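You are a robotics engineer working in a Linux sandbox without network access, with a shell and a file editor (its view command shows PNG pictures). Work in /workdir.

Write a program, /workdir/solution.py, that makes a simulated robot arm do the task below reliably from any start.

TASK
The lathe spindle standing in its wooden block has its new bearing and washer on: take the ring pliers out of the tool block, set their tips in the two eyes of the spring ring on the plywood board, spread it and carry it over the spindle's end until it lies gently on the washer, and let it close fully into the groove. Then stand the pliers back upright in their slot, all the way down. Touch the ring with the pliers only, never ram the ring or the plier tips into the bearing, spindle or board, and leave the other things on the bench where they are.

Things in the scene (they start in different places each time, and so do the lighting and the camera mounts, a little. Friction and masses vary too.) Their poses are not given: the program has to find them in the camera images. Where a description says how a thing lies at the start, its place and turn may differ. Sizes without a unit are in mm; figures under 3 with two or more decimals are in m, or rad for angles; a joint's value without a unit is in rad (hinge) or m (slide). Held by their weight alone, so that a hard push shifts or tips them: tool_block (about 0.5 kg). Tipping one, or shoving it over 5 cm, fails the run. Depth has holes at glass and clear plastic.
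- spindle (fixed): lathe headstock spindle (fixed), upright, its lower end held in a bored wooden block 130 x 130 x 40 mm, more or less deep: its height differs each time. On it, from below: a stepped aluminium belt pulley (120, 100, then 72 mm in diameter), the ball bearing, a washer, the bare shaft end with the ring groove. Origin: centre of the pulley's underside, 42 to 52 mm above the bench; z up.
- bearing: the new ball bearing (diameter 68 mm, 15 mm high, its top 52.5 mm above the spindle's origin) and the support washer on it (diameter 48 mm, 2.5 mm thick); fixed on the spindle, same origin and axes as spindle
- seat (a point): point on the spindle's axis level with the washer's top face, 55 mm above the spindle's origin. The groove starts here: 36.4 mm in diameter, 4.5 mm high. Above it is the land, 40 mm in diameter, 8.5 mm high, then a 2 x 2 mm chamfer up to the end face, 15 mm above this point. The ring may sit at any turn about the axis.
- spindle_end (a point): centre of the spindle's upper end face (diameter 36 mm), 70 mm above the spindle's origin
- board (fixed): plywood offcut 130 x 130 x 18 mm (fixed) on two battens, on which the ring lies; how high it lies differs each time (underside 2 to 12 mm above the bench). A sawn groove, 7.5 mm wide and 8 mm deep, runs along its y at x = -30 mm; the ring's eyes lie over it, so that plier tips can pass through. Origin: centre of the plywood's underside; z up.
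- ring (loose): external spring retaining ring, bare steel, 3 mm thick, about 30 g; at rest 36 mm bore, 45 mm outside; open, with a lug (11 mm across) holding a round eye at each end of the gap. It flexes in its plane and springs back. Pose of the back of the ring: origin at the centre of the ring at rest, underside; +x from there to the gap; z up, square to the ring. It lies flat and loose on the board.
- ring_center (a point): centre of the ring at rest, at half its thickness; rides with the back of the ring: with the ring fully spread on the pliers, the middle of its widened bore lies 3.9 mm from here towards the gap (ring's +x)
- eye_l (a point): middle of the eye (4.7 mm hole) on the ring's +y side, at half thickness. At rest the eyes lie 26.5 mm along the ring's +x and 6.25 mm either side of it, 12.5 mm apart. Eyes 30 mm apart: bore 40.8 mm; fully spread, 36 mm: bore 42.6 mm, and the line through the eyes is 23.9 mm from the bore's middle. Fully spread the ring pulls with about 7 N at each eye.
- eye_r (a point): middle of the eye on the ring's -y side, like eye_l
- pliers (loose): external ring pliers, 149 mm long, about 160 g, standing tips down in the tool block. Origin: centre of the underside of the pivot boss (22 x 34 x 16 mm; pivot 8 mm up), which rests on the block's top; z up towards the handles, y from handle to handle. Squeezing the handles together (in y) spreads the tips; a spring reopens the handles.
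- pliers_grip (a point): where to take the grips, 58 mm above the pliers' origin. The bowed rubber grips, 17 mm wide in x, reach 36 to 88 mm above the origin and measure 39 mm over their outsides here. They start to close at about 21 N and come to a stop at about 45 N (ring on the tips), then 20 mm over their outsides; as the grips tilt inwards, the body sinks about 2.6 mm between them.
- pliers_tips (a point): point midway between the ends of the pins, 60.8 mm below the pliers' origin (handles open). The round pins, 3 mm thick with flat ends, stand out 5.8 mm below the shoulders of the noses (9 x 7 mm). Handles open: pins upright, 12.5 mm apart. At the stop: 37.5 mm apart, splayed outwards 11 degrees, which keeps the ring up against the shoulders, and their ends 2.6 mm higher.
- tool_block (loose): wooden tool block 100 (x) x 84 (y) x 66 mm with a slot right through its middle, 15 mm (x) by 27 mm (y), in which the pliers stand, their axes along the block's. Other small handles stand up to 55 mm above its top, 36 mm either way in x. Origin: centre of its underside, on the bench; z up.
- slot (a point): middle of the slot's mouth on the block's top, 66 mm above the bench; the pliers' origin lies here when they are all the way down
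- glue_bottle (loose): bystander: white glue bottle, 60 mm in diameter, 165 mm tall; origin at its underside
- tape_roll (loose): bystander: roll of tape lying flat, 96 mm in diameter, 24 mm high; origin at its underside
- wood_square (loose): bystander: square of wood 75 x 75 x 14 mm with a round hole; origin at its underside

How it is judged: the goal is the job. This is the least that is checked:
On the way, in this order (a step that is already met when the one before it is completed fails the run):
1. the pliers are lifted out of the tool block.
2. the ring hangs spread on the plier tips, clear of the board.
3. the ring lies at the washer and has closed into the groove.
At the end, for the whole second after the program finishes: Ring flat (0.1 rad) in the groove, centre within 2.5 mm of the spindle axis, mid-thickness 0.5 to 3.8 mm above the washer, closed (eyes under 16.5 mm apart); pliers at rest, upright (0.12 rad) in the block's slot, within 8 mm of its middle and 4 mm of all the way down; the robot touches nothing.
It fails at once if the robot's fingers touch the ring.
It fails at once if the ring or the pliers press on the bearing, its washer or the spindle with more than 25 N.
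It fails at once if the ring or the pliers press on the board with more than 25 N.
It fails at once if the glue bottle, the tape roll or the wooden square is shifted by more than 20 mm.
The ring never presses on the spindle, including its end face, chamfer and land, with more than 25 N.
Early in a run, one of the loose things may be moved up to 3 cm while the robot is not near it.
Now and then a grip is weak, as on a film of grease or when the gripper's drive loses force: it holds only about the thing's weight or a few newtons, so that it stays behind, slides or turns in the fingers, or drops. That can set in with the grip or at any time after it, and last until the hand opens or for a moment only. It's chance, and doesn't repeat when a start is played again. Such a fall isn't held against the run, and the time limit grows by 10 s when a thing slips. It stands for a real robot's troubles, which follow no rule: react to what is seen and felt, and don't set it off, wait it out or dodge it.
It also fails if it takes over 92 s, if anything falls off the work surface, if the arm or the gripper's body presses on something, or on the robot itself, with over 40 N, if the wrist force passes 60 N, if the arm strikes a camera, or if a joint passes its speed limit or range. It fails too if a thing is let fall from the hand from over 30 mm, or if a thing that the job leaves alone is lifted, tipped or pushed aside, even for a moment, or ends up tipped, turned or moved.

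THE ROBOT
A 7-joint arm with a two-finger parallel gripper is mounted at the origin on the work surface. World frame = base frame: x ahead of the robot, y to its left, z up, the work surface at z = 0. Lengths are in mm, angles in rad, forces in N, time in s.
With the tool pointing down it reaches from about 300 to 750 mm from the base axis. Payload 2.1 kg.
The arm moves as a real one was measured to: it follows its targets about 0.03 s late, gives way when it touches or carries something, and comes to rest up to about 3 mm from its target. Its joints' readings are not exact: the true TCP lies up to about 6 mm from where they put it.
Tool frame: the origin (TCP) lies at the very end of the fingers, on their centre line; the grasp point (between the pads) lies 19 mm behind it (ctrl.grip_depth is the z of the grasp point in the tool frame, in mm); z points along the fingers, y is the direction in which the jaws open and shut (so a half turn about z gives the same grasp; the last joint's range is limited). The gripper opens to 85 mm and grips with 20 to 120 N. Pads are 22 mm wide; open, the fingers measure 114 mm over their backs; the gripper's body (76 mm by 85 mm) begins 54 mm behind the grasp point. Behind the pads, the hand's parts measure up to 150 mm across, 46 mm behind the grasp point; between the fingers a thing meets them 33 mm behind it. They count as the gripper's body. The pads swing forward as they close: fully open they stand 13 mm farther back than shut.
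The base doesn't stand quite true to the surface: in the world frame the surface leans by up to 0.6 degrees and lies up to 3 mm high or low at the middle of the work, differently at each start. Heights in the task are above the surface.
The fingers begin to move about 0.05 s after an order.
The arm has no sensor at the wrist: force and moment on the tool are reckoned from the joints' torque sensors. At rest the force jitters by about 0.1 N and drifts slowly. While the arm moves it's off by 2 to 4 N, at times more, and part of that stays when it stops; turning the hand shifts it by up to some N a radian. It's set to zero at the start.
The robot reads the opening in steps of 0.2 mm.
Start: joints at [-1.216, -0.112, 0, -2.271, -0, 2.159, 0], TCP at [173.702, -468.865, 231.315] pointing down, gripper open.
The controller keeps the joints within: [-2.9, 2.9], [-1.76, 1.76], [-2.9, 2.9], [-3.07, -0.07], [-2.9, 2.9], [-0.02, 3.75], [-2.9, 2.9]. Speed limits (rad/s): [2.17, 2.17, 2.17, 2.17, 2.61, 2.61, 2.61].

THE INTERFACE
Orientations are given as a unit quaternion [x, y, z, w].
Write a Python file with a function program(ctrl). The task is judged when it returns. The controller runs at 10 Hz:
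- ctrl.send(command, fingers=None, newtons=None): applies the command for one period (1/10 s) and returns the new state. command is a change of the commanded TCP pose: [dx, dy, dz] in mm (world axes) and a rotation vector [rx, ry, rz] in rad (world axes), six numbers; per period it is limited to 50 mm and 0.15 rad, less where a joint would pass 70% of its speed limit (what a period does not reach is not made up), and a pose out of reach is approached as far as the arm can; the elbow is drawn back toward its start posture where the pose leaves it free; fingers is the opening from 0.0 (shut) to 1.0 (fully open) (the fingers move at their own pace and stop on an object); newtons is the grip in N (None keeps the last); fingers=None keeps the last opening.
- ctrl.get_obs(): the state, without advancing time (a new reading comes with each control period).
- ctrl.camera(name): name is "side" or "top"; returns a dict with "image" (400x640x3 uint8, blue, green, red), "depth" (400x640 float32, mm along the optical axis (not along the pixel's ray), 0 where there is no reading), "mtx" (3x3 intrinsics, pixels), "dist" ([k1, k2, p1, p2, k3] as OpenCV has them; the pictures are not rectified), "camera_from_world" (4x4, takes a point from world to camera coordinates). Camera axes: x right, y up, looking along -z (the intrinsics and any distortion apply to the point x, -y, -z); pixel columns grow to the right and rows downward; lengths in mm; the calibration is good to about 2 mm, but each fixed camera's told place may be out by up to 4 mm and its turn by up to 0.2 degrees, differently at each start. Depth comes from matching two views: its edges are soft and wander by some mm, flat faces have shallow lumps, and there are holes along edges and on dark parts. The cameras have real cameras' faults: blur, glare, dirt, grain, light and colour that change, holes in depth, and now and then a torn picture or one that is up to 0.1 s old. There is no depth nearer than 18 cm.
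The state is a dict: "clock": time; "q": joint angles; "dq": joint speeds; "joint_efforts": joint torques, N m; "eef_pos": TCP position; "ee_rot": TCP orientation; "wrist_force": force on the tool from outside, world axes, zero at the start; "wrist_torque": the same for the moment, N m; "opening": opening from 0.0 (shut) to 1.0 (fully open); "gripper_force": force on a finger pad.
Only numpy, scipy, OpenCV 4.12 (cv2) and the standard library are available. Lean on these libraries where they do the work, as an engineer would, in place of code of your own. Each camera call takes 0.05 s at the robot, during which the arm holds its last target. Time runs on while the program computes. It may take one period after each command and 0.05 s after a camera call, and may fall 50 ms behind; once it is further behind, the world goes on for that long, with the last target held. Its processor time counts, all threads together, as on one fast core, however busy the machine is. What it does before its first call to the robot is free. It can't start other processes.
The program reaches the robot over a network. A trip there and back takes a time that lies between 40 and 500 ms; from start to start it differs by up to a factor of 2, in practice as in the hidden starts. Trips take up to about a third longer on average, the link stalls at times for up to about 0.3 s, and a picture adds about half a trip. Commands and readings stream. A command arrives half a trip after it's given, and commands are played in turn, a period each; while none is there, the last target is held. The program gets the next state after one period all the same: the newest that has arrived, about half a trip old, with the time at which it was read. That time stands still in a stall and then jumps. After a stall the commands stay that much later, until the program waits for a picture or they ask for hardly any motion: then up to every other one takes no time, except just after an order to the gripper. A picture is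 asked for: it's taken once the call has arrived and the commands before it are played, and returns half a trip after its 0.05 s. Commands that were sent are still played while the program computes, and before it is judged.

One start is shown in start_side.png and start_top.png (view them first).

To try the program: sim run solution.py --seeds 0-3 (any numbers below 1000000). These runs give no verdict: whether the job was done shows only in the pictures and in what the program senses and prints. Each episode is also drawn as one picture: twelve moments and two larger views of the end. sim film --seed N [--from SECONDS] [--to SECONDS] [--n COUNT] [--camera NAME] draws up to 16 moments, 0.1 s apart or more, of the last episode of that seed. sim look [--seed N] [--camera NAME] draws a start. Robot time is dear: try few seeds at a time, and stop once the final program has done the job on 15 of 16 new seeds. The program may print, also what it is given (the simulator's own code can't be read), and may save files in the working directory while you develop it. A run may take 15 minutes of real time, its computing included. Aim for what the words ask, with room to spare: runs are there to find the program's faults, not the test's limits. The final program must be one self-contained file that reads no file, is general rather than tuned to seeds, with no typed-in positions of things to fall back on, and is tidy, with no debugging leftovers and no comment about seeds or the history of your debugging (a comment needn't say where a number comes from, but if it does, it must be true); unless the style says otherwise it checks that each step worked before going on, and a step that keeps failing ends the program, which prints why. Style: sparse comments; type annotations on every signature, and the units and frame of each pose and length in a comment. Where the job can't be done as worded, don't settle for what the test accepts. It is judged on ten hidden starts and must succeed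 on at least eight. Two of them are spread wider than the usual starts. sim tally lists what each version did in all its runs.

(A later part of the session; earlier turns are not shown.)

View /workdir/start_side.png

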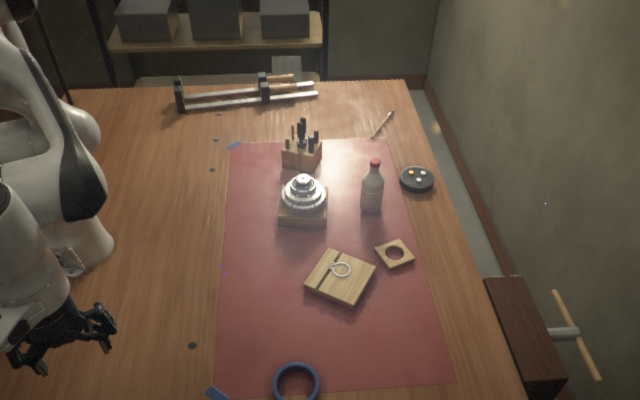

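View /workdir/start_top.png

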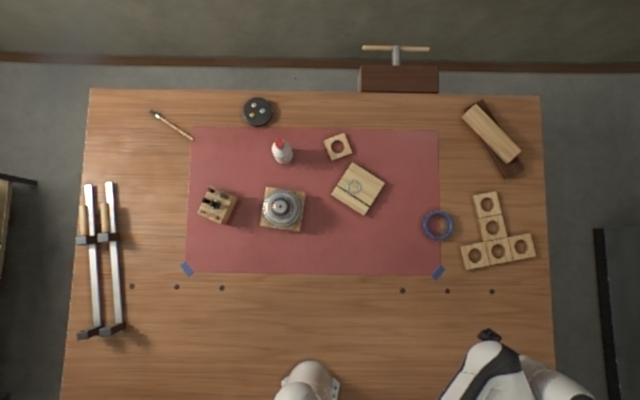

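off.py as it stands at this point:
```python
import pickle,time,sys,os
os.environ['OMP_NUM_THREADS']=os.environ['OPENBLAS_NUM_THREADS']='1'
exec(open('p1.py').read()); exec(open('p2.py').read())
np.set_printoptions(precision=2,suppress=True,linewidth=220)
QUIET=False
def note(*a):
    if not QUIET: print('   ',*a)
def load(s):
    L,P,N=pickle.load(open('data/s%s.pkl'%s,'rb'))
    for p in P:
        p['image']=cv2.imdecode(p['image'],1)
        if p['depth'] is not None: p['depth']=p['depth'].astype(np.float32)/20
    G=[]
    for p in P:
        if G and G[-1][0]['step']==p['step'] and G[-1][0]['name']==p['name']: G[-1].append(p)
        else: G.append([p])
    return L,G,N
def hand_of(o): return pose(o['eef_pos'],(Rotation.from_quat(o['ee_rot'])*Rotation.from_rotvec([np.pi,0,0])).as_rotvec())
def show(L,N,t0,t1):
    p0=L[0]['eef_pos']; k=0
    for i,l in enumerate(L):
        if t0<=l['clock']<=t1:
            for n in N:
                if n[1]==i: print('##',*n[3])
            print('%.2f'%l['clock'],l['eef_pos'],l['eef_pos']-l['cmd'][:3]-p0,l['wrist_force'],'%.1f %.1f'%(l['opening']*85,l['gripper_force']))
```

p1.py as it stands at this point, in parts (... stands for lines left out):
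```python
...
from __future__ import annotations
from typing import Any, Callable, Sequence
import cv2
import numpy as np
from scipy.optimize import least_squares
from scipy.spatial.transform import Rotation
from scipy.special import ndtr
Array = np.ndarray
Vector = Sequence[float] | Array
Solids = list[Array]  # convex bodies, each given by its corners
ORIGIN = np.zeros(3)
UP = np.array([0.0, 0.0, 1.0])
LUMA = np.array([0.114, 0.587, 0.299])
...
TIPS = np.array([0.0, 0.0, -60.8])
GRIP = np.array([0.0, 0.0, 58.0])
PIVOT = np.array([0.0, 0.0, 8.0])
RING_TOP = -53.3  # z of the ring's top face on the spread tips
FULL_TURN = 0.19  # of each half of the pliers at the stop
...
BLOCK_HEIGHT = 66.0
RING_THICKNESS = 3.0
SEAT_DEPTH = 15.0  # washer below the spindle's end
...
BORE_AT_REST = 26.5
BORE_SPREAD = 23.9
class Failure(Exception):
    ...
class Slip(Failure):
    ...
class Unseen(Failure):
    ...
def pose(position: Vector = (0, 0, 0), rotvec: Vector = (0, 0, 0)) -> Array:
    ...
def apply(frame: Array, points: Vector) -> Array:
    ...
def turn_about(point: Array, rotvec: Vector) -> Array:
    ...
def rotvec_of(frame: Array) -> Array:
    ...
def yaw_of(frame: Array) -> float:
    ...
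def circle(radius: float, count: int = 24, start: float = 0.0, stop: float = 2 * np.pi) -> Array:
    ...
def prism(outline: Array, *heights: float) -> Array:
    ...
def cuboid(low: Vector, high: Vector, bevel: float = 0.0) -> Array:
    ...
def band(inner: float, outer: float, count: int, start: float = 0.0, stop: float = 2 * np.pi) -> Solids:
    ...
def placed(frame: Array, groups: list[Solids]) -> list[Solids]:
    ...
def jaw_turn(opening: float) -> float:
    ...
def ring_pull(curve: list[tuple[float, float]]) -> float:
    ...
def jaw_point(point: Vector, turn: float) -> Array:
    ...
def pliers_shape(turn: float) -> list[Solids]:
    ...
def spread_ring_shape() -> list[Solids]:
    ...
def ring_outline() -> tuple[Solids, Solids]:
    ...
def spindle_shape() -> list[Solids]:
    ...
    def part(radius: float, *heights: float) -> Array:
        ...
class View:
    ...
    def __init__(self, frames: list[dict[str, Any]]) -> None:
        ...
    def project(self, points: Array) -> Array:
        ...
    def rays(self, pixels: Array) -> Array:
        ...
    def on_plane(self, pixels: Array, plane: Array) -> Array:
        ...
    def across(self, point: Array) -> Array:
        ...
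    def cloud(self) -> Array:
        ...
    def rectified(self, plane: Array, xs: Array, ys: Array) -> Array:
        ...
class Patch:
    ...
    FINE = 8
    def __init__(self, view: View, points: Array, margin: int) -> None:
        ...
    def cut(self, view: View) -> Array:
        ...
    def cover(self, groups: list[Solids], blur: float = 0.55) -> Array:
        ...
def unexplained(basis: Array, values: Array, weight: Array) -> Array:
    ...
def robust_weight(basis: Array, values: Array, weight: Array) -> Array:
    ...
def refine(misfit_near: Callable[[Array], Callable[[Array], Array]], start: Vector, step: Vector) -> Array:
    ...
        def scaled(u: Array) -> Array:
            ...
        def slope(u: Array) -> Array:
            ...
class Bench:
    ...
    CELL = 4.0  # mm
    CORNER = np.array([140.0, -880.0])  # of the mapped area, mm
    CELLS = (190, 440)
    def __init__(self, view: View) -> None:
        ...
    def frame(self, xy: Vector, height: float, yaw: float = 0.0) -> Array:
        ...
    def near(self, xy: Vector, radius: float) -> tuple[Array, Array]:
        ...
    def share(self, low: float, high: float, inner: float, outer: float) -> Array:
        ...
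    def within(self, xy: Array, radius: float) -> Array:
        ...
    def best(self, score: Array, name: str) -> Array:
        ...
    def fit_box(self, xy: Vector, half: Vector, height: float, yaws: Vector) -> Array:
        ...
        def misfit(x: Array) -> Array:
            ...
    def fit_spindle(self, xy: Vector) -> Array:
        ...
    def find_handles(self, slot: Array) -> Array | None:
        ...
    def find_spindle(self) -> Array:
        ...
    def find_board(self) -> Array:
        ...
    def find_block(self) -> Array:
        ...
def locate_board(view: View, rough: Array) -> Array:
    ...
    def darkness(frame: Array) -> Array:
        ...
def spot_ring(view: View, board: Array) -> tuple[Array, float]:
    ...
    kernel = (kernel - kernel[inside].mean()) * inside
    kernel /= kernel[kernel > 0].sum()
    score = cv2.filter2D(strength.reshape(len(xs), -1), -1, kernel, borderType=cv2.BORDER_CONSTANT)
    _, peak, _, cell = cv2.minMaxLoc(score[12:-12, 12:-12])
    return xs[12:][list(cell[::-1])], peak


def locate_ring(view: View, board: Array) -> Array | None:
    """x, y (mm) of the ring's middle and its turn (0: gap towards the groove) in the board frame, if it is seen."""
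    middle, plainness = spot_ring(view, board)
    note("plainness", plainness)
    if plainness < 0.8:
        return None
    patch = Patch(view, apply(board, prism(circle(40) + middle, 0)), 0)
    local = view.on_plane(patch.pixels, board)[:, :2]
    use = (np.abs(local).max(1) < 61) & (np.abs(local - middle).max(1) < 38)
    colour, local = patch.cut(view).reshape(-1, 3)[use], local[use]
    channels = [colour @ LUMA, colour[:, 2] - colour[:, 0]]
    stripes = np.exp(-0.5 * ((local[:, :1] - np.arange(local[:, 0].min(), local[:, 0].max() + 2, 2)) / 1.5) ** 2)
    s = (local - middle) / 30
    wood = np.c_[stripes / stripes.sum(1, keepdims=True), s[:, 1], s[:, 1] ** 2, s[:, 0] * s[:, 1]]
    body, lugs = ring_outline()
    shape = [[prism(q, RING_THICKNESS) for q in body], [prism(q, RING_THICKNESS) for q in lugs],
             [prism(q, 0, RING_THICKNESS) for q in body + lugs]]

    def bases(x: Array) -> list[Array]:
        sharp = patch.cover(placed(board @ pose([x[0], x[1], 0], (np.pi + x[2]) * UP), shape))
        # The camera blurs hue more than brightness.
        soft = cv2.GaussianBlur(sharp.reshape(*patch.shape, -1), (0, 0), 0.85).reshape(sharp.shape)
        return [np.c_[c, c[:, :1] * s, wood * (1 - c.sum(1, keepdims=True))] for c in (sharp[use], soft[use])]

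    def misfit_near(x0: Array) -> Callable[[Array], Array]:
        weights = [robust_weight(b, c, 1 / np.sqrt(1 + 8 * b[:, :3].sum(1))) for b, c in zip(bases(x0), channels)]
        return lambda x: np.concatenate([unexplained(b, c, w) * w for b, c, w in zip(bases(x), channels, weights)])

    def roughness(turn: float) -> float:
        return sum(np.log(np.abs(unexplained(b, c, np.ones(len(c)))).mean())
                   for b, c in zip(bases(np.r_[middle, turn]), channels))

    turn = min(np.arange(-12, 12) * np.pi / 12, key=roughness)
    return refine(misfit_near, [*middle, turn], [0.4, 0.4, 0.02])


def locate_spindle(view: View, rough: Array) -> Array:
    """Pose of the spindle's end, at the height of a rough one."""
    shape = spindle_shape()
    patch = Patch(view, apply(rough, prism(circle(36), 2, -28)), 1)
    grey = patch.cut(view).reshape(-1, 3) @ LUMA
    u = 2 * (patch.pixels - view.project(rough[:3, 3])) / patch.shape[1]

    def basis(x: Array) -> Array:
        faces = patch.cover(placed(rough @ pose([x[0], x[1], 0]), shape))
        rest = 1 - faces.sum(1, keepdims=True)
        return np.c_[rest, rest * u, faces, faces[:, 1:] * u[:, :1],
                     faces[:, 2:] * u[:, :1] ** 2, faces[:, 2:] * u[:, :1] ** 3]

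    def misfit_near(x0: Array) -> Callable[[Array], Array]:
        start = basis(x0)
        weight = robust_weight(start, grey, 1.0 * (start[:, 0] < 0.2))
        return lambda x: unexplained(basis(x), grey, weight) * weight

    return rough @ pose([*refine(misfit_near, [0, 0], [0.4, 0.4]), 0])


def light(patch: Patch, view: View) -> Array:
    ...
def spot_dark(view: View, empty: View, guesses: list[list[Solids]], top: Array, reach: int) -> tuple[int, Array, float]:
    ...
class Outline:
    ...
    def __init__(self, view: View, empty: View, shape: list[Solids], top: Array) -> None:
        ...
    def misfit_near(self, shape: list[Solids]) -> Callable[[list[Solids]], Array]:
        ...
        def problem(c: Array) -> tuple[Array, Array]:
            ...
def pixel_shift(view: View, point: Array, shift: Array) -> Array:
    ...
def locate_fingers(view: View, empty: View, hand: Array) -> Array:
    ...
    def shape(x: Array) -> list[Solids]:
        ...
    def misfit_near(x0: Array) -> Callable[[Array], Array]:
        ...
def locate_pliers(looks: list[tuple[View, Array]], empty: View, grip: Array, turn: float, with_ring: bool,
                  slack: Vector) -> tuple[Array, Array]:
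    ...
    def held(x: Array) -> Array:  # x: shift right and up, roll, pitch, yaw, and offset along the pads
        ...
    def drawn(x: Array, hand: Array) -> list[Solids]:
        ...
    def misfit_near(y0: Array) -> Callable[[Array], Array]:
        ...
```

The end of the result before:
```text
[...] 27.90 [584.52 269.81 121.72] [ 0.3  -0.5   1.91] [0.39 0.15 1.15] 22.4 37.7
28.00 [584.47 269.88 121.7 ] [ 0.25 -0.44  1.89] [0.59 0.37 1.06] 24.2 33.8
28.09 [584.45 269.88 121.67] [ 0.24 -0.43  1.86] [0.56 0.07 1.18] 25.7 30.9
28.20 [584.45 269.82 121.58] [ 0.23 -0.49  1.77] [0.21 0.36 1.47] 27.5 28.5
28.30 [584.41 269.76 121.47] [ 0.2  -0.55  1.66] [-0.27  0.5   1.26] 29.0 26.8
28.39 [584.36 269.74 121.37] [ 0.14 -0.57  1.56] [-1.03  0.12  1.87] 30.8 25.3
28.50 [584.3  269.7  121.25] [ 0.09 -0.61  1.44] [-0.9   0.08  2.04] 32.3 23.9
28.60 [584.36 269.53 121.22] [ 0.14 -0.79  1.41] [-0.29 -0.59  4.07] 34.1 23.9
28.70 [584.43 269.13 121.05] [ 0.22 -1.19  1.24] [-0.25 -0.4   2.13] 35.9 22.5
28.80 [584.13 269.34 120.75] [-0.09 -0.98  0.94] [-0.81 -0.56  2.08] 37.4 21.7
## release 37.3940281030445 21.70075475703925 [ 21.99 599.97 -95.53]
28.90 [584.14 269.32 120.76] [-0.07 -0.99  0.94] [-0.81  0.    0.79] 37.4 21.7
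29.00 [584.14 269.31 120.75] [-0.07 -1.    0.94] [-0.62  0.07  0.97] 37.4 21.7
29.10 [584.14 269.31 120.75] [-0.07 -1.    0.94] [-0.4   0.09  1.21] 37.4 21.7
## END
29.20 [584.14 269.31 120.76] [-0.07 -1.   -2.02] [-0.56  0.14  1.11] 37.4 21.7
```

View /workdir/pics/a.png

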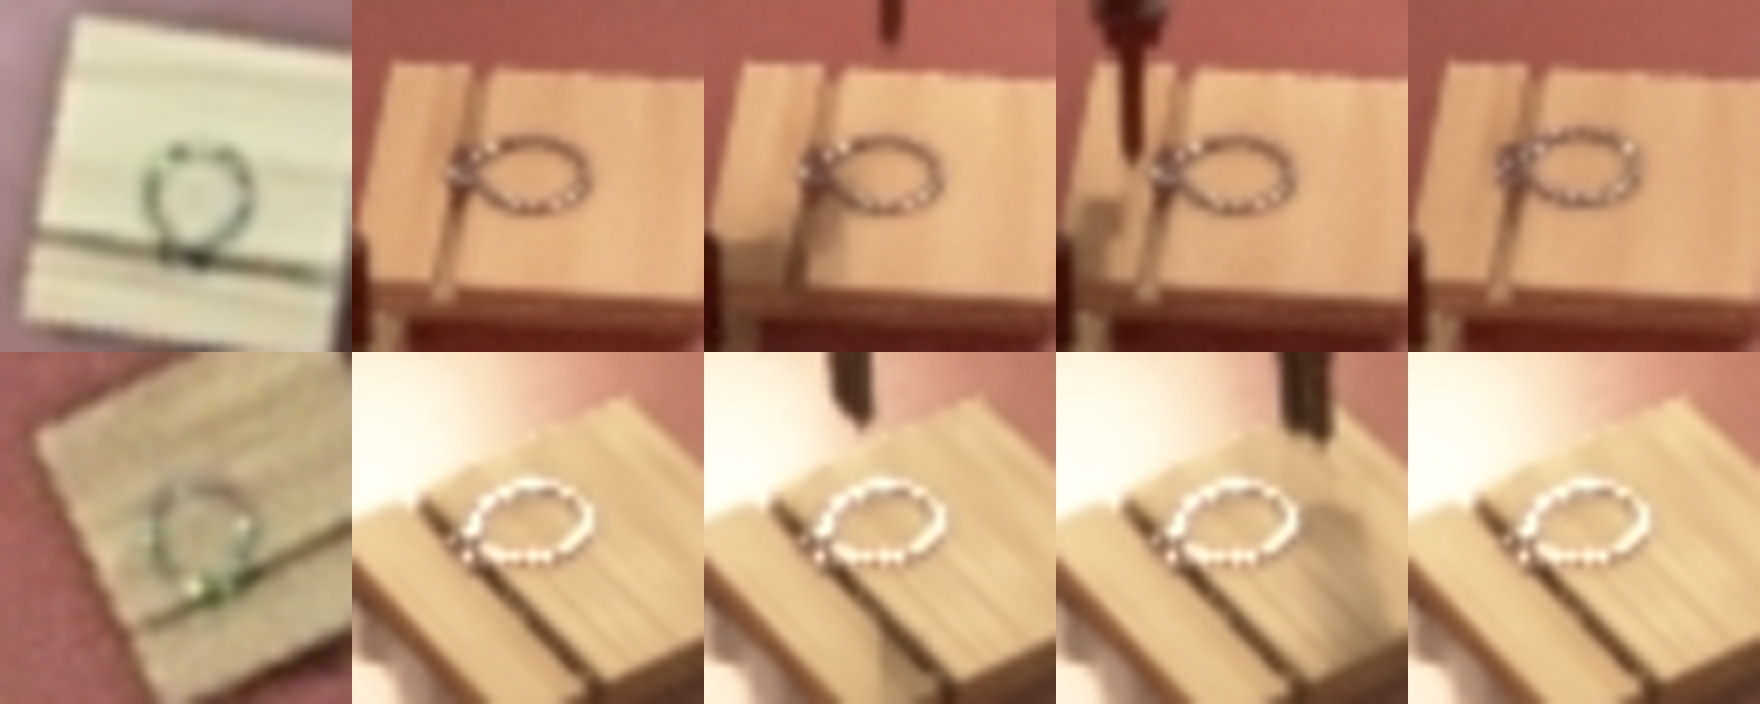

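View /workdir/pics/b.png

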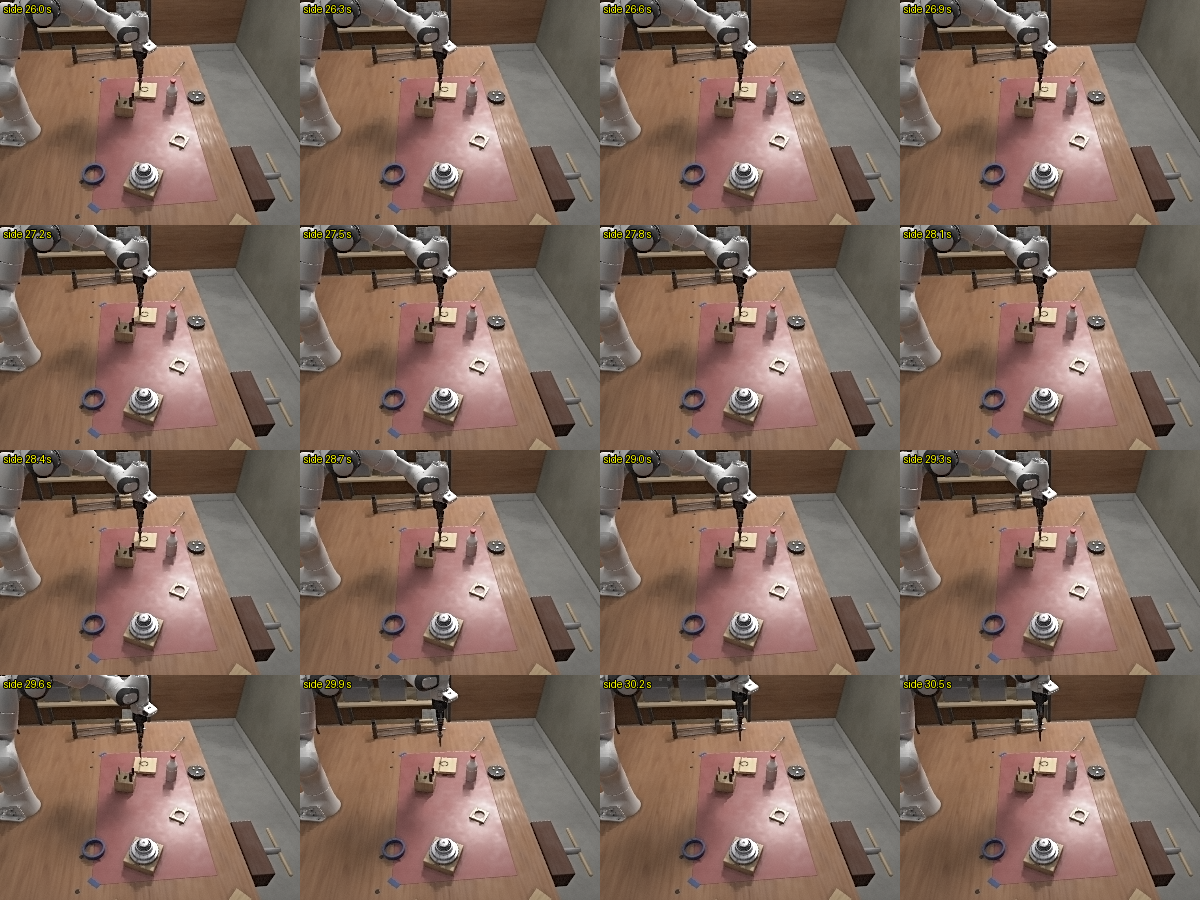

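```bash
cd /workdir && python3 - <<'EOF'
from off import *
im=cv2.imread('pics/b.png'); t=[]
for r in range(4):
    t.append(np.hstack([cv2.resize(im[r*225+68:r*225+104,c*300+124:c*300+164],None,fx=9,fy=9,interpolation=cv2.INTER_CUBIC) for c in range(4)]))
cv2.imwrite('pics/a.png',np.vstack(t))
for s in [1,2,3,4,5,6,7,10,11,12,103,200,202]:
    L,G,N=load(s)
    def at(k,os_):
        n=[n for n in N if n[3][0]==k][0]; c=np.array([[l['opening']*85,l['gripper_force']] for l in L[n[1]-19:n[1]]]); 
        c=c[(c[:,0]>18.9)&(c[:,0]<37)]; c=c[np.argsort(c[:,0])]
        return np.interp(os_,c[:,0],c[:,1])
    o=np.array([34,32,30,28,26,24,22,20.5]); b=21+.9*(38-o)
    n=[n for n in N if n[3][0]=='spread'][0]
    print(s,at('spread',o)-b,'%.1f %.1f'%n[3][-2:],at('release',o)-b, [round(x[3][2],1) for x in N if x[3][0]=='held'])
    print('     ',[x[3][3] for x in N if x[3][0]=='survey end'],[x[3][1] for x in N if x[3][0]=='ring again'])
EOF
```

View /workdir/pics/a.png

```text
1 [2.06 2.59 2.02 2.46 4.25 6.08 7.96 9.84] 17.6 58.5 [0.66 0.35 0.35 0.58 0.55 1.72 3.89 6.59] [21.7]
      [array([567.84, 257.29,  25.78])] [array([ 0.07, -0.15])]
2 [2.94 2.15 2.47 3.11 4.55 5.75 7.95 9.87] 17.6 58.9 [ 0.67 -0.43  0.53  0.35  1.1   2.26  3.87  4.27] [21.0]
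      [array([587.58,  24.88,  19.97])] [array([ 0.  , -0.17])]
3 [1.25 1.36 1.71 2.38 3.28 4.91 7.8  9.49] 17.6 59.2 [0.64 0.39 0.34 0.65 1.18 2.12 4.89 7.68] [21.3]
      [array([457.67, 316.49,  16.49])] [array([0.  , 0.56])]
4 [ 4.53  4.83  5.41  6.56  7.47  9.03 10.16  9.7 ] 18.0 59.5 [1.25 1.16 0.75 1.23 2.69 4.91 6.58 8.02] [22.0]
      [array([490.94, -91.47,  30.28])] [array([ 0.14, -0.17])]
5 [1.15 1.18 1.5  2.2  3.47 5.02 6.84 8.26] 17.4 59.0 [-0.49 -0.56 -0.73 -0.42 -0.34  1.33  2.94  5.08] [21.3]
      [array([ 496.69, -306.88,   22.38])] [array([0.04, 0.1 ])]
6 [1.82 1.83 2.04 2.68 4.07 5.83 7.68 9.52] 17.6 59.5 [ 0.5   0.26  0.13 -0.04  0.22  1.73  5.04  7.1 ] [21.8]
      [array([ 594.26, -259.18,   28.58])] [array([-0.12, -0.22])]
7 [1.49 1.57 1.95 2.62 3.7  5.22 6.8  8.14] 17.4 59.0 [-0.92 -0.93 -0.68  0.13  0.87  2.8   4.19  6.16] [21.6]
      [array([429.97,  64.67,  22.5 ])] [array([-0.02,  0.27])]
10 [ 3.22  3.53  3.49 -0.18  4.34  6.94  9.94 12.34] 17.8 60.0 [-0.74 -1.1  -0.18 -0.87 -0.47  1.77  5.65  7.93] [21.4]
      [array([ -3.6 , -19.49,  -0.03])] [array([ -3.7 , -19.36,  -0.03]), array([12.96, -5.13,  0.15])]
11 [0.28 0.51 0.83 1.46 2.42 4.2  5.89 7.09] 17.4 58.5 [-1.   -1.06 -0.91 -0.71  0.01  0.92  1.84  3.09] [21.1]
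      [array([-3.66, 18.03, -0.01])] [array([-3.34, 18.26, -0.02])]
12 [0.37 0.17 0.67 1.47 2.84 4.6  7.02 9.2 ] 17.6 59.5 [-6.24 -3.83 -1.48 -0.46  0.89  3.28  6.06  6.88] [20.9, 21.3]
      [array([ -3.62, -12.78,   0.02])] [array([ -3.4 , -12.91,   0.01])]
103 [1.11 1.24 1.6  2.36 3.97 5.74 7.86 9.98] 17.8 60.1 [0.05 0.01 0.03 0.09 1.39 2.54 5.52 6.7 ] [21.7]
      [array([-4.24, 19.78, -0.03])] [array([-4.2 , 19.64, -0.04])]
200 [ 0.85  0.86  0.9   0.48 -0.1   1.37  3.22  4.37] 17.6 59.8 [-0.7  -2.18 -2.18 -2.02 -1.24  0.6   3.37  4.88] [20.4]
      [array([-3.15, -1.8 ,  0.05])] [array([-2.53, -0.97,  0.2 ])]
202 [-2.69 -3.62 -3.89 -3.79 -3.21 -2.69 -1.04  0.44] 17.2 58.5 [-1.03 -0.9  -0.55  0.09  0.43  1.85  2.49  2.32] [20.7]
      [array([-3.76, 19.72, -0.01])] [array([-4.52, 20.15, -2.87])]
```

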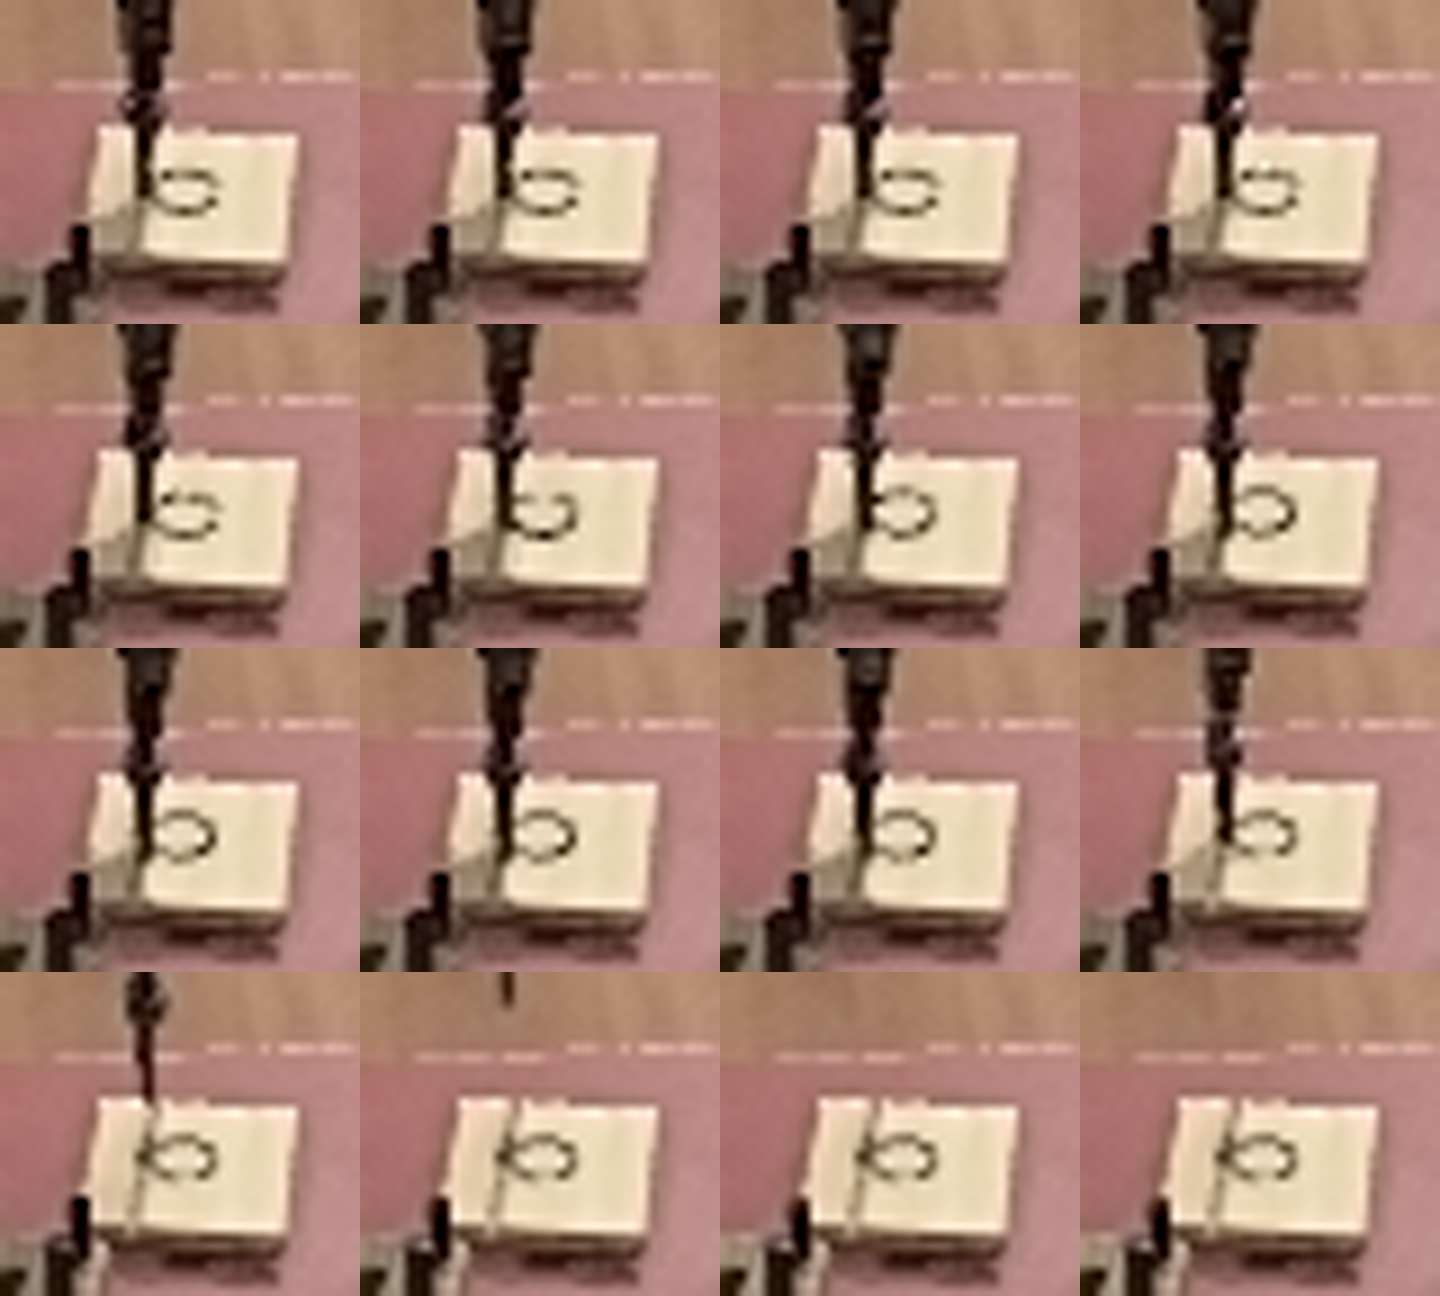

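```bash
cd /workdir && cat > d5.py <<'EOF'
from off import *
import off
for sd in [1,2,3,4,5,6,7,10,11,12,103,200,202]:
    L,G,N=load(sd)
    side=[g for g in G if g[0]['name']=='side']; top=[g for g in G if g[0]['name']=='top']
    class A:
        def __init__(s,c): s.hand=np.eye(4); s.state={'clock':0}
        def look(s,n='side'): return View((side if n=='side' else top)[0]),None
    off.Arm=A; off.QUIET=True; j=Job(None)
    ts=[n[0] for n in N if n[3][0]=='spread'][-1]
    print(sd,'start',j.ring,' '.join(('' if g[0]['obs']['clock']<ts else '*')+'%.2f'%spot_ring(View(g),j.board)[1] for g in side))
    for g in side[1:4]:
        r=locate_ring(View(g),j.board); print('      ',None if r is None else r-j.ring,end='')
    print()
EOF
python3 d5.py
```

```text
1 start [ -4.66 -14.69   0.03] 2.08 1.37 1.93 2.01 1.46 *0.71 *0.78 *0.71 *0.90 *0.72 *0.70
       [-0.03 -0.04  0.01]       [-0.03  0.08  0.01]       [0.08 0.15 0.  ]
2 start [-3.17 -5.73  0.01] 1.69 1.72 1.72 1.70 1.78 *0.75 *0.55 *0.60 *0.61 *0.64 *0.62
       [-0.07  0.15  0.  ]       [-0.04  0.18 -0.  ]       [ 0.    0.33 -0.  ]
3 start [-3.9   9.25 -0.03] 1.58 1.01 1.53 1.53 1.33 *0.61 *0.77 *0.62 *0.57 *0.65 *0.70
       [-1.48  1.01 -1.27]       [-0.02 -0.02 -0.02]       [-0.01 -0.03 -0.  ]
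4 start [ -2.51 -18.92  -0.01] 1.69 1.63 1.73 1.71 1.46 *0.60 *0.60 *0.60 *0.54 *0.54 *0.62
       [0.04 0.11 0.01]       [ 0.03 -0.05  0.  ]       [0.05 0.08 0.01]
5 start [-2.31  8.72  0.01] 1.74 1.71 1.78 1.80 1.57 *0.59 *0.56 *0.56 *0.54 *0.53 *0.57
       [ 0.2  -0.5  -0.01]       [ 0.03 -0.03 -0.01]       [-0.04  0.04 -0.  ]
6 start [-2.38 -4.32 -0.05] 2.19 2.25 1.82 1.83 1.44 *0.51 *0.55 *0.55 *0.53 *0.54 *0.53
       [-0.03 -0.05 -0.01]       [-0.05 -0.13 -0.01]       [-0.17  0.06  0.  ]
7 start [-3.74  5.12 -0.06] 1.10 1.12 1.28 1.20 1.44 *0.71 *0.68 *0.75 *0.72 *0.67 *0.66
       [ 0.02 -0.07 -0.  ]       [ 0.04 -0.19 -0.02]       [ 0.06 -0.05 -0.01]
10 start [ -3.61 -19.49  -0.03] 1.78 0.63 1.71 1.75 1.72 1.94 2.00 *0.43 *0.46 *0.59 *0.54 *0.71 *0.55
       None       [-0.13  0.1  -0.  ]       [-0.06  0.1  -0.  ]
11 start [-3.56 18.04 -0.01] 1.75 0.91 1.61 1.14 1.22 *0.97 *1.00 *0.86 *0.77 *0.65 *0.61
       [-0.08  0.65 -0.  ]       [-0.09  0.03 -0.02]       [-0.02  0.27 -0.02]
12 start [ -3.63 -12.8    0.02] 1.97 1.83 1.87 1.85 1.45 1.39 *0.58 *0.58 *0.58 *0.57 *0.58 *0.59
       [ 0.02 -0.23 -0.  ]       [ 0.12 -0.2   0.  ]       [ 0.31 -0.17 -0.  ]
103 start [-4.23 19.77 -0.03] 2.08 2.08 2.00 1.93 1.72 *0.66 *0.68 *0.66 *0.57 *0.61 *0.61
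       [ 0.08 -0.05 -0.  ]       [ 0.04 -0.07 -0.01]       [ 0.05 -0.11 -0.01]
200 start [-3.01 -1.69  0.05] 1.80 1.86 1.55 1.65 1.35 *1.73
       [-0.02 -0.21  0.17]       [-0.02  0.54  0.16]       [0.48 0.5  0.14]
202 start [-3.85 19.76 -0.01] 1.53 1.44 1.47 1.49 1.50 *1.50
       [-0.01 -0.03 -0.  ]       [-0.72  0.38 -2.87]       [-0.66  0.43 -2.87]
```

```bash
cd /workdir && cat > d6.py <<'EOF'
from off import *
import off, inspect
src=open('p1.py').read(); i=src.index('def locate_ring'); f=src[i:src.index('def locate_spindle')]
f=f.replace('def locate_ring','def parts').replace("    turn = min(np.arange","    return middle,bases,channels,misfit_near,roughness,patch,use\n    turn = min(np.arange")
exec(f,off.__dict__)
def job(sd):
    L,G,N=load(sd)
    side=[g for g in G if g[0]['name']=='side']; top=[g for g in G if g[0]['name']=='top']
    class A:
        def __init__(s,c): s.hand=np.eye(4); s.state={'clock':0}
        def look(s,n='side'): return View((side if n=='side' else top)[0]),None
    off.Arm=A; off.QUIET=True; j=Job(None); t=View(top[0]); ab=Bench(t); b=ab.find_board()
    return j,side,t,locate_board(t,ab.frame(b,b[3],b[2]))
if __name__=='__main__':
  rows=[]
  for sd in sys.argv[1:]:
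    j,side,t,tb=job(sd); tiles=[]
    print(sd,'top',locate_ring(t,tb),'yaws',yaw_of(tb),yaw_of(j.board))
    for v,b in [(t,tb)]+[(View(g),j.board) for g in side[:4]]:
        m,bases,ch,near,rough,patch,use=off.parts(v,b); r=locate_ring(v,b)
        ts=np.arange(-.15,.31,.05)
        c=np.array([[np.log(np.abs(unexplained(B,C,np.ones(len(C)))).mean()) for B,C in zip(bases(np.r_[r[:2],a]),ch)] for a in ts]).T
        print(r,'\n',(c-c.min(1,keepdims=True))*100)
        xs=np.arange(-40,30,.2); ys=np.arange(-35,35,.2)+j.ring[1]
        im=v.rectified(b@pose(3*UP),xs,ys).clip(0,255).astype(np.uint8).transpose(1,0,2)[::-1].copy()
        for rr,col in ((r,(0,255,0)),):
            for e in ([-26.5,6.25,0],[-26.5,-6.25,0]):
                p=apply(pose([rr[0],rr[1],0],rr[2]*UP),e); cv2.circle(im,(int((p[0]-xs[0])*5),int((ys[-1]-p[1])*5)),27,col)
        tiles.append(im)
    rows.append(np.hstack(tiles))
  cv2.imwrite('pics/a.png',np.vstack(rows))
EOF
python3 d6.py 200 202 7
```

View /workdir/pics/a.png

```text
200 top [-3.86  0.12  0.01] yaws -0.1668207589284514 -0.16638191222049736
[-3.86  0.12  0.01] 
 [[ 8.94  2.05  0.    0.39  4.66 11.95 15.53 18.01 21.46 22.51]
 [19.03 16.79 15.4  12.57  7.68  6.38  2.6   0.    0.56  1.27]]
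[-3.01 -1.69  0.05] 
 [[12.59  7.26  3.05  0.16  0.    0.29  0.74  0.52  2.57  6.02]
 [38.81 27.54 16.55  6.12  1.16  0.    2.61 12.58 21.43 30.92]]
[-3.02 -1.9   0.22] 
 [[12.54  7.56  3.12  2.5   1.72  0.25  0.    0.75  1.97  3.12]
 [38.85 29.43 21.67 14.56  7.87  2.62  0.    3.09  9.84 14.02]]
[-3.02 -1.15  0.21] 
 [[ 8.76  7.65  6.84  5.14  4.38  4.14  3.61  1.89  1.69  0.  ]
 [21.74 17.27 11.42  5.17  2.45  1.89  0.    1.77  4.91  8.92]]
[-2.53 -1.2   0.19] 
 [[12.93 11.06  7.51  6.77  5.59  3.36  1.81  1.04  1.29  0.  ]
 [29.53 24.35 17.81 10.06  6.9   2.51  0.    0.47  3.97  8.19]]
202 top [-5.05 20.09  1.83] yaws 0.46756666278144576 0.4604822745000105
[-5.05 20.09  1.83] 
 [[6.27 5.34 2.67 1.36 0.32 0.64 0.   1.31 3.41 3.75]
 [0.   2.34 3.57 1.11 1.29 2.82 3.49 2.42 2.53 2.77]]
[-3.85 19.76 -0.01] 
 [[ 4.61  1.17  0.    0.74  3.79  6.35 10.11 12.26 13.52 15.37]
 [11.18  7.83  4.45  2.34  0.78  0.01  0.    3.7   6.38  8.73]]
[-3.87 19.73 -0.02] 
 [[ 5.83  1.29  0.    1.11  4.04  6.43  9.25 12.43 13.89 15.59]
 [12.33  8.41  6.82  3.88  2.34  0.83  0.    3.54  6.44  9.21]]
[-4.58 20.15 -2.88] 
 [[ 5.91  3.6   0.    0.24  1.89  4.66  6.26  9.9  12.77 14.76]
 [ 9.62  8.65  6.88  6.16  3.61  1.93  0.    0.75  3.8   5.43]]
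[-4.51 20.19 -2.88] 
 [[ 5.43  3.01  0.    0.24  1.63  4.22  6.04  9.86 11.68 15.08]
 [ 9.21  8.37  6.82  5.46  2.89  1.65  0.69  0.    2.45  5.12]]
7 top [-4.  5.  0.] yaws 0.45044060433960037 0.45159688468434445
[-4.  5.  0.] 
 [[ 4.01  2.09  0.67  0.    2.23  2.65  4.68  4.86  6.33  8.52]
 [ 8.99 10.81  7.94  4.23  2.49  2.96  2.97  3.14  3.86  0.  ]]
[-3.74  5.12 -0.06] 
 [[ 5.95  0.    0.14  7.88 14.81 20.97 25.12 31.04 34.13 37.41]
 [ 7.76  3.75  0.    2.56  4.09  7.98 12.1  17.43 20.61 23.08]]
[-3.71  5.06 -0.06] 
 [[ 4.33  0.68  0.    6.64 13.69 20.67 23.87 28.21 31.81 35.07]
 [ 5.54  3.27  0.71  0.    1.94  6.39  9.94 13.26 18.25 20.95]]
[-3.7   4.93 -0.08] 
 [[ 6.43  0.    0.9   7.05 17.67 24.18 28.29 33.26 38.55 42.27]
 [ 5.06  3.12  0.33  0.    1.4   5.97  9.   13.98 18.9  21.7 ]]
[-3.67  5.07 -0.07] 
 [[ 7.46  0.26  0.    6.68 15.26 21.76 25.43 30.57 34.15 38.64]
 [ 8.49  4.46  0.    0.21  3.53  6.06 10.72 15.37 19.61 23.11]]
```

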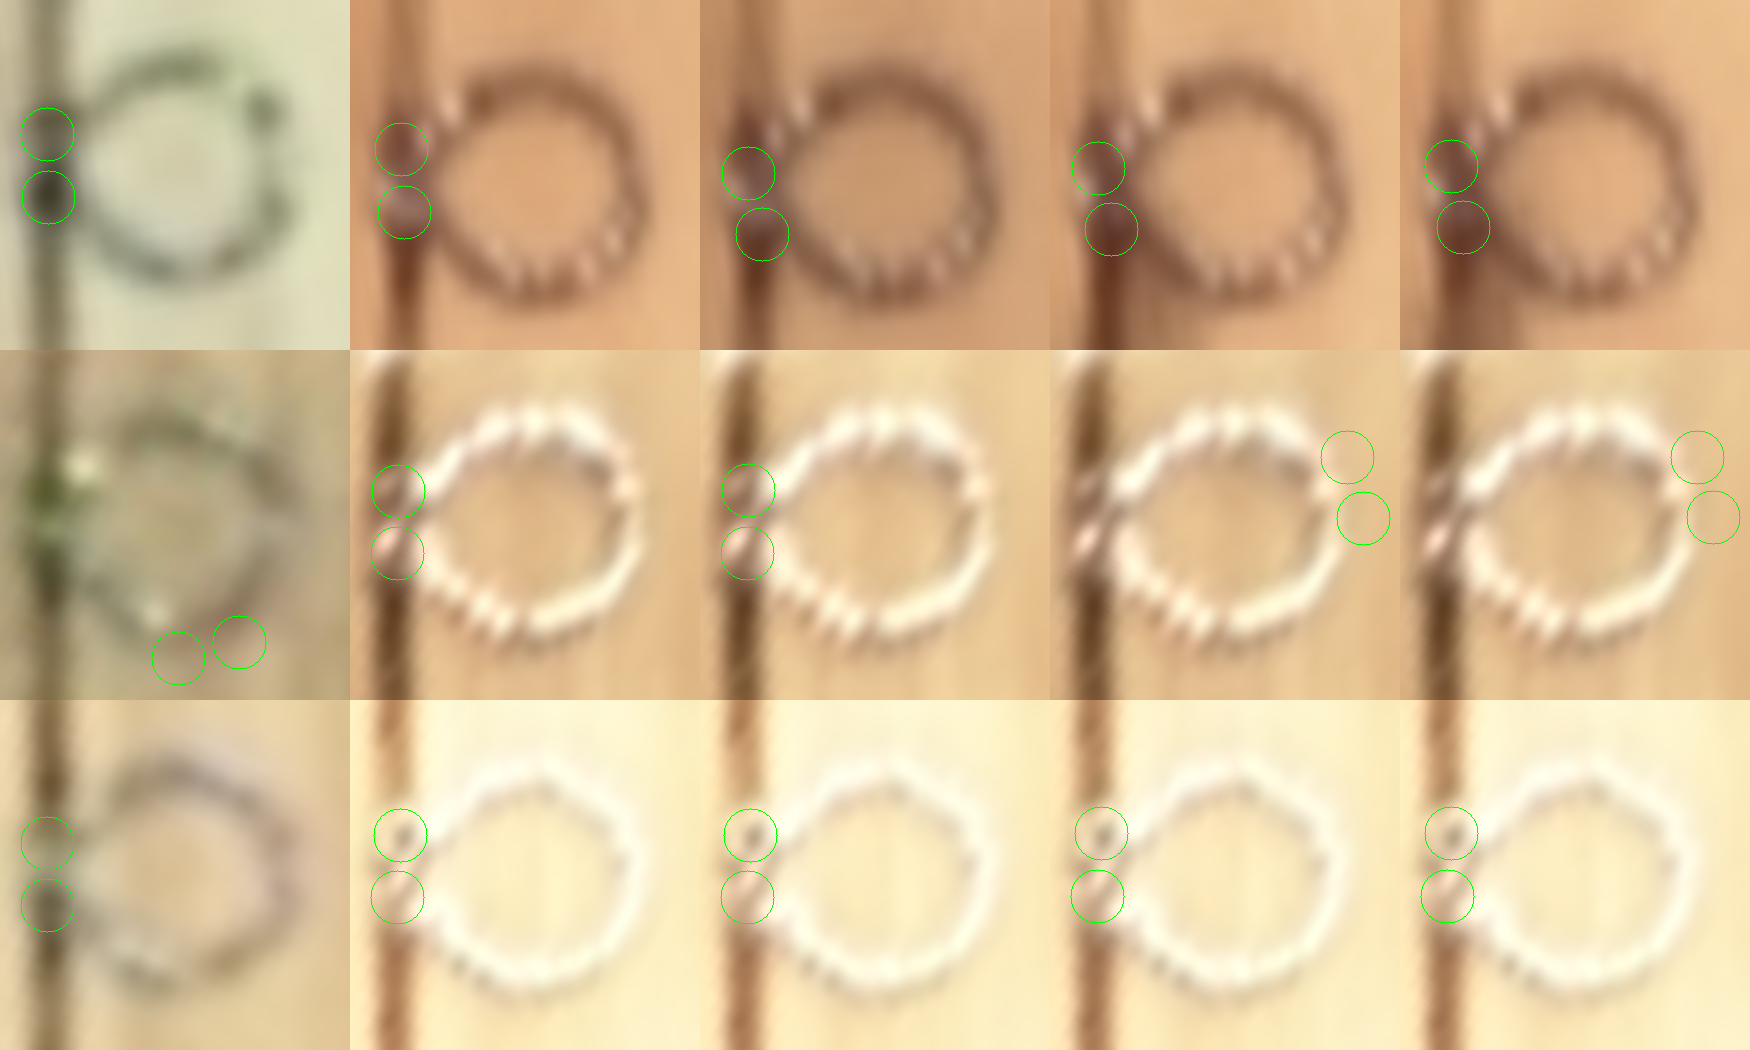

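```bash
cd /workdir && cat > d7.py <<'EOF'
from d6 import *
def fit(v,b,which):
    m,bases,ch,near,rough,patch,use=off.parts(v,b)
    def mn(x0):
        ws=[robust_weight(B,c,1/np.sqrt(1+8*B[:,:3].sum(1))) for B,c in zip(bases(x0),ch)]
        return lambda x: np.concatenate([unexplained(B,c,w)*w for i,(B,c,w) in enumerate(zip(bases(x),ch,ws)) if i in which])
    x=refine(mn,[*m,0],[.4,.4,.02]); f=mn(x); J=np.stack([(f(x+d)-f(x-d))/2/d.sum() for d in np.diag([.4,.4,.02])],1)
    return x,np.sqrt(np.linalg.inv(J.T@J)[2,2])
for sd in [1,2,3,4,5,6,7,10,11,12,103,200,202]:
    j,side,t,tb=job(sd); v=j.empty
    (a,sa),(b,sb),(c,sc),(d,sd_),(e,se)=fit(v,j.board,[0]),fit(v,j.board,[1]),fit(v,j.board,[0,1]),fit(t,tb,[0]),fit(t,tb,[0,1])
    P=lambda x:v.project(apply(j.board,[x[0],x[1],0]))
    print('%3d'%sd,'px',P(a).round(),'dchroma px',P(b)-P(a),'turn L %.3f(%.3f) C %.3f(%.3f) both %.3f(%.3f) topL %.3f top %.3f(%.3f)'%(a[2],sa,b[2],sb,c[2],sc,d[2],e[2],se),'eye y L,C,both',np.array([x[1]-26.5*x[2] for x in (a,b,c)]),'later',np.array([fit(View(g),j.board,[0,1])[0][2] for g in side[1:4]]) if sd not in (10,) else '')
EOF
python3 d7.py; grep -h "probe 0 0" all_logs.txt | cut -c1-70
```

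```text
  1 px [313. 165.] dchroma px [0.49 0.28] turn L 0.042(0.016) C 0.014(0.019) both 0.034(0.012) topL 0.030 top 0.061(0.014) eye y L,C,both [-15.75 -16.29 -15.59] later [0.05 0.04 0.03]
  2 px [320. 220.] dchroma px [ 0.16 -0.34] turn L -0.033(0.012) C 0.019(0.020) both 0.005(0.010) topL 0.014 top -0.017(0.021) eye y L,C,both [-5.32 -5.43 -5.88] later [0.01 0.   0.  ]
  3 px [277. 156.] dchroma px [ 0.18 -0.37] turn L -0.053(0.019) C 0.039(0.027) both -0.032(0.016) topL 0.054 top 0.029(0.015) eye y L,C,both [10.22  9.55 10.1 ] later [-0.08 -0.05 -0.03]
  4 px [302. 255.] dchroma px [-0.02 -0.24] turn L -0.026(0.011) C 0.059(0.019) both -0.007(0.009) topL 0.007 top -0.019(0.019) eye y L,C,both [-18.53 -20.07 -18.74] later [ 0.01 -0.01  0.  ]
  5 px [308. 344.] dchroma px [ 0.51 -0.41] turn L -0.049(0.010) C 0.025(0.007) both 0.011(0.006) topL 0.029 top -0.032(0.019) eye y L,C,both [8.97 8.4  8.43] later [ 0.   -0.    0.01]
  6 px [343. 315.] dchroma px [-0.24 -0.54] turn L -0.063(0.013) C -0.058(0.012) both -0.048(0.008) topL -0.024 top -0.010(0.021) eye y L,C,both [-3.49 -2.29 -3.05] later [-0.05 -0.05 -0.05]
  7 px [275. 211.] dchroma px [-0.28 -0.19] turn L -0.082(0.010) C -0.002(0.022) both -0.055(0.010) topL -0.000 top 0.000(0.013) eye y L,C,both [7.02 5.96 6.59] later [-0.06 -0.08 -0.07]
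 10 px [319. 269.] dchroma px [ 0.19 -0.24] turn L -0.029(0.008) C -0.024(0.018) both -0.026(0.008) topL 0.067 top 0.033(0.016) eye y L,C,both [-18.99 -18.73 -18.81] later 
    26.3 probe 0 0 [ 0.72  0.2  -2.49] 4.246
    26.5 probe 0 0 [ 0.64  0.18 -3.03] 4.603
    26.1 probe 0 0 [-0.03  0.38 -2.59] 5.322
    25.8 probe 0 0 [ 0.86  0.08 -2.94] 5.27
    24.7 probe 0 0 [ 0.74 -0.11 -2.51] 4.052
    26.7 probe 0 0 [ 0.65 -0.03 -2.3 ] 4.078
    24.2 probe 0 0 [ 1.04 -0.2  -2.46] 5.158
    23.8 probe 0 0 [ 0.49 -0.47 -3.12] 5.707 4.11
    34.9 probe 0 0 [ 0.18 -0.4  -0.87] 3.439 4.312
    24.5 probe 0 0 [0.04 0.26 1.73] 0.799 4.757
    32.3 probe 0 0 [-0.05  0.09 -2.84] 5.373 4.626
    26.9 probe 0 0 [ 0.3  -0.42 -3.38] 5.868 5.109
    26.4 probe 0 0 [ 0.2  -0.36 -3.11] 5.672 4.382
    25.7 probe 0 0 [ 0.38  0.03 -2.85] 5.39 4.632
    30.2 probe 0 0 [-0.64  0.11 -0.66] 3.219 4.432
Traceback (most recent call last):
  File "/workdir/d7.py", line 11, in <module>
    (a,sa),(b,sb),(c,sc),(d,sd_),(e,se)=fit(v,j.board,[0]),fit(v,j.board,[1]),fit(v,j.board,[0,1]),fit(t,tb,[0]),fit(t,tb,[0,1])
                                                                                                   ~~~^^^^^^^^^^
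  File "/workdir/d7.py", line 3, in fit
    m,bases,ch,near,rough,patch,use=off.parts(v,b)
    ^^^^^^^^^^^^^^^^^^^^^^^^^^^^^^^
TypeError: cannot unpack non-iterable NoneType object
```

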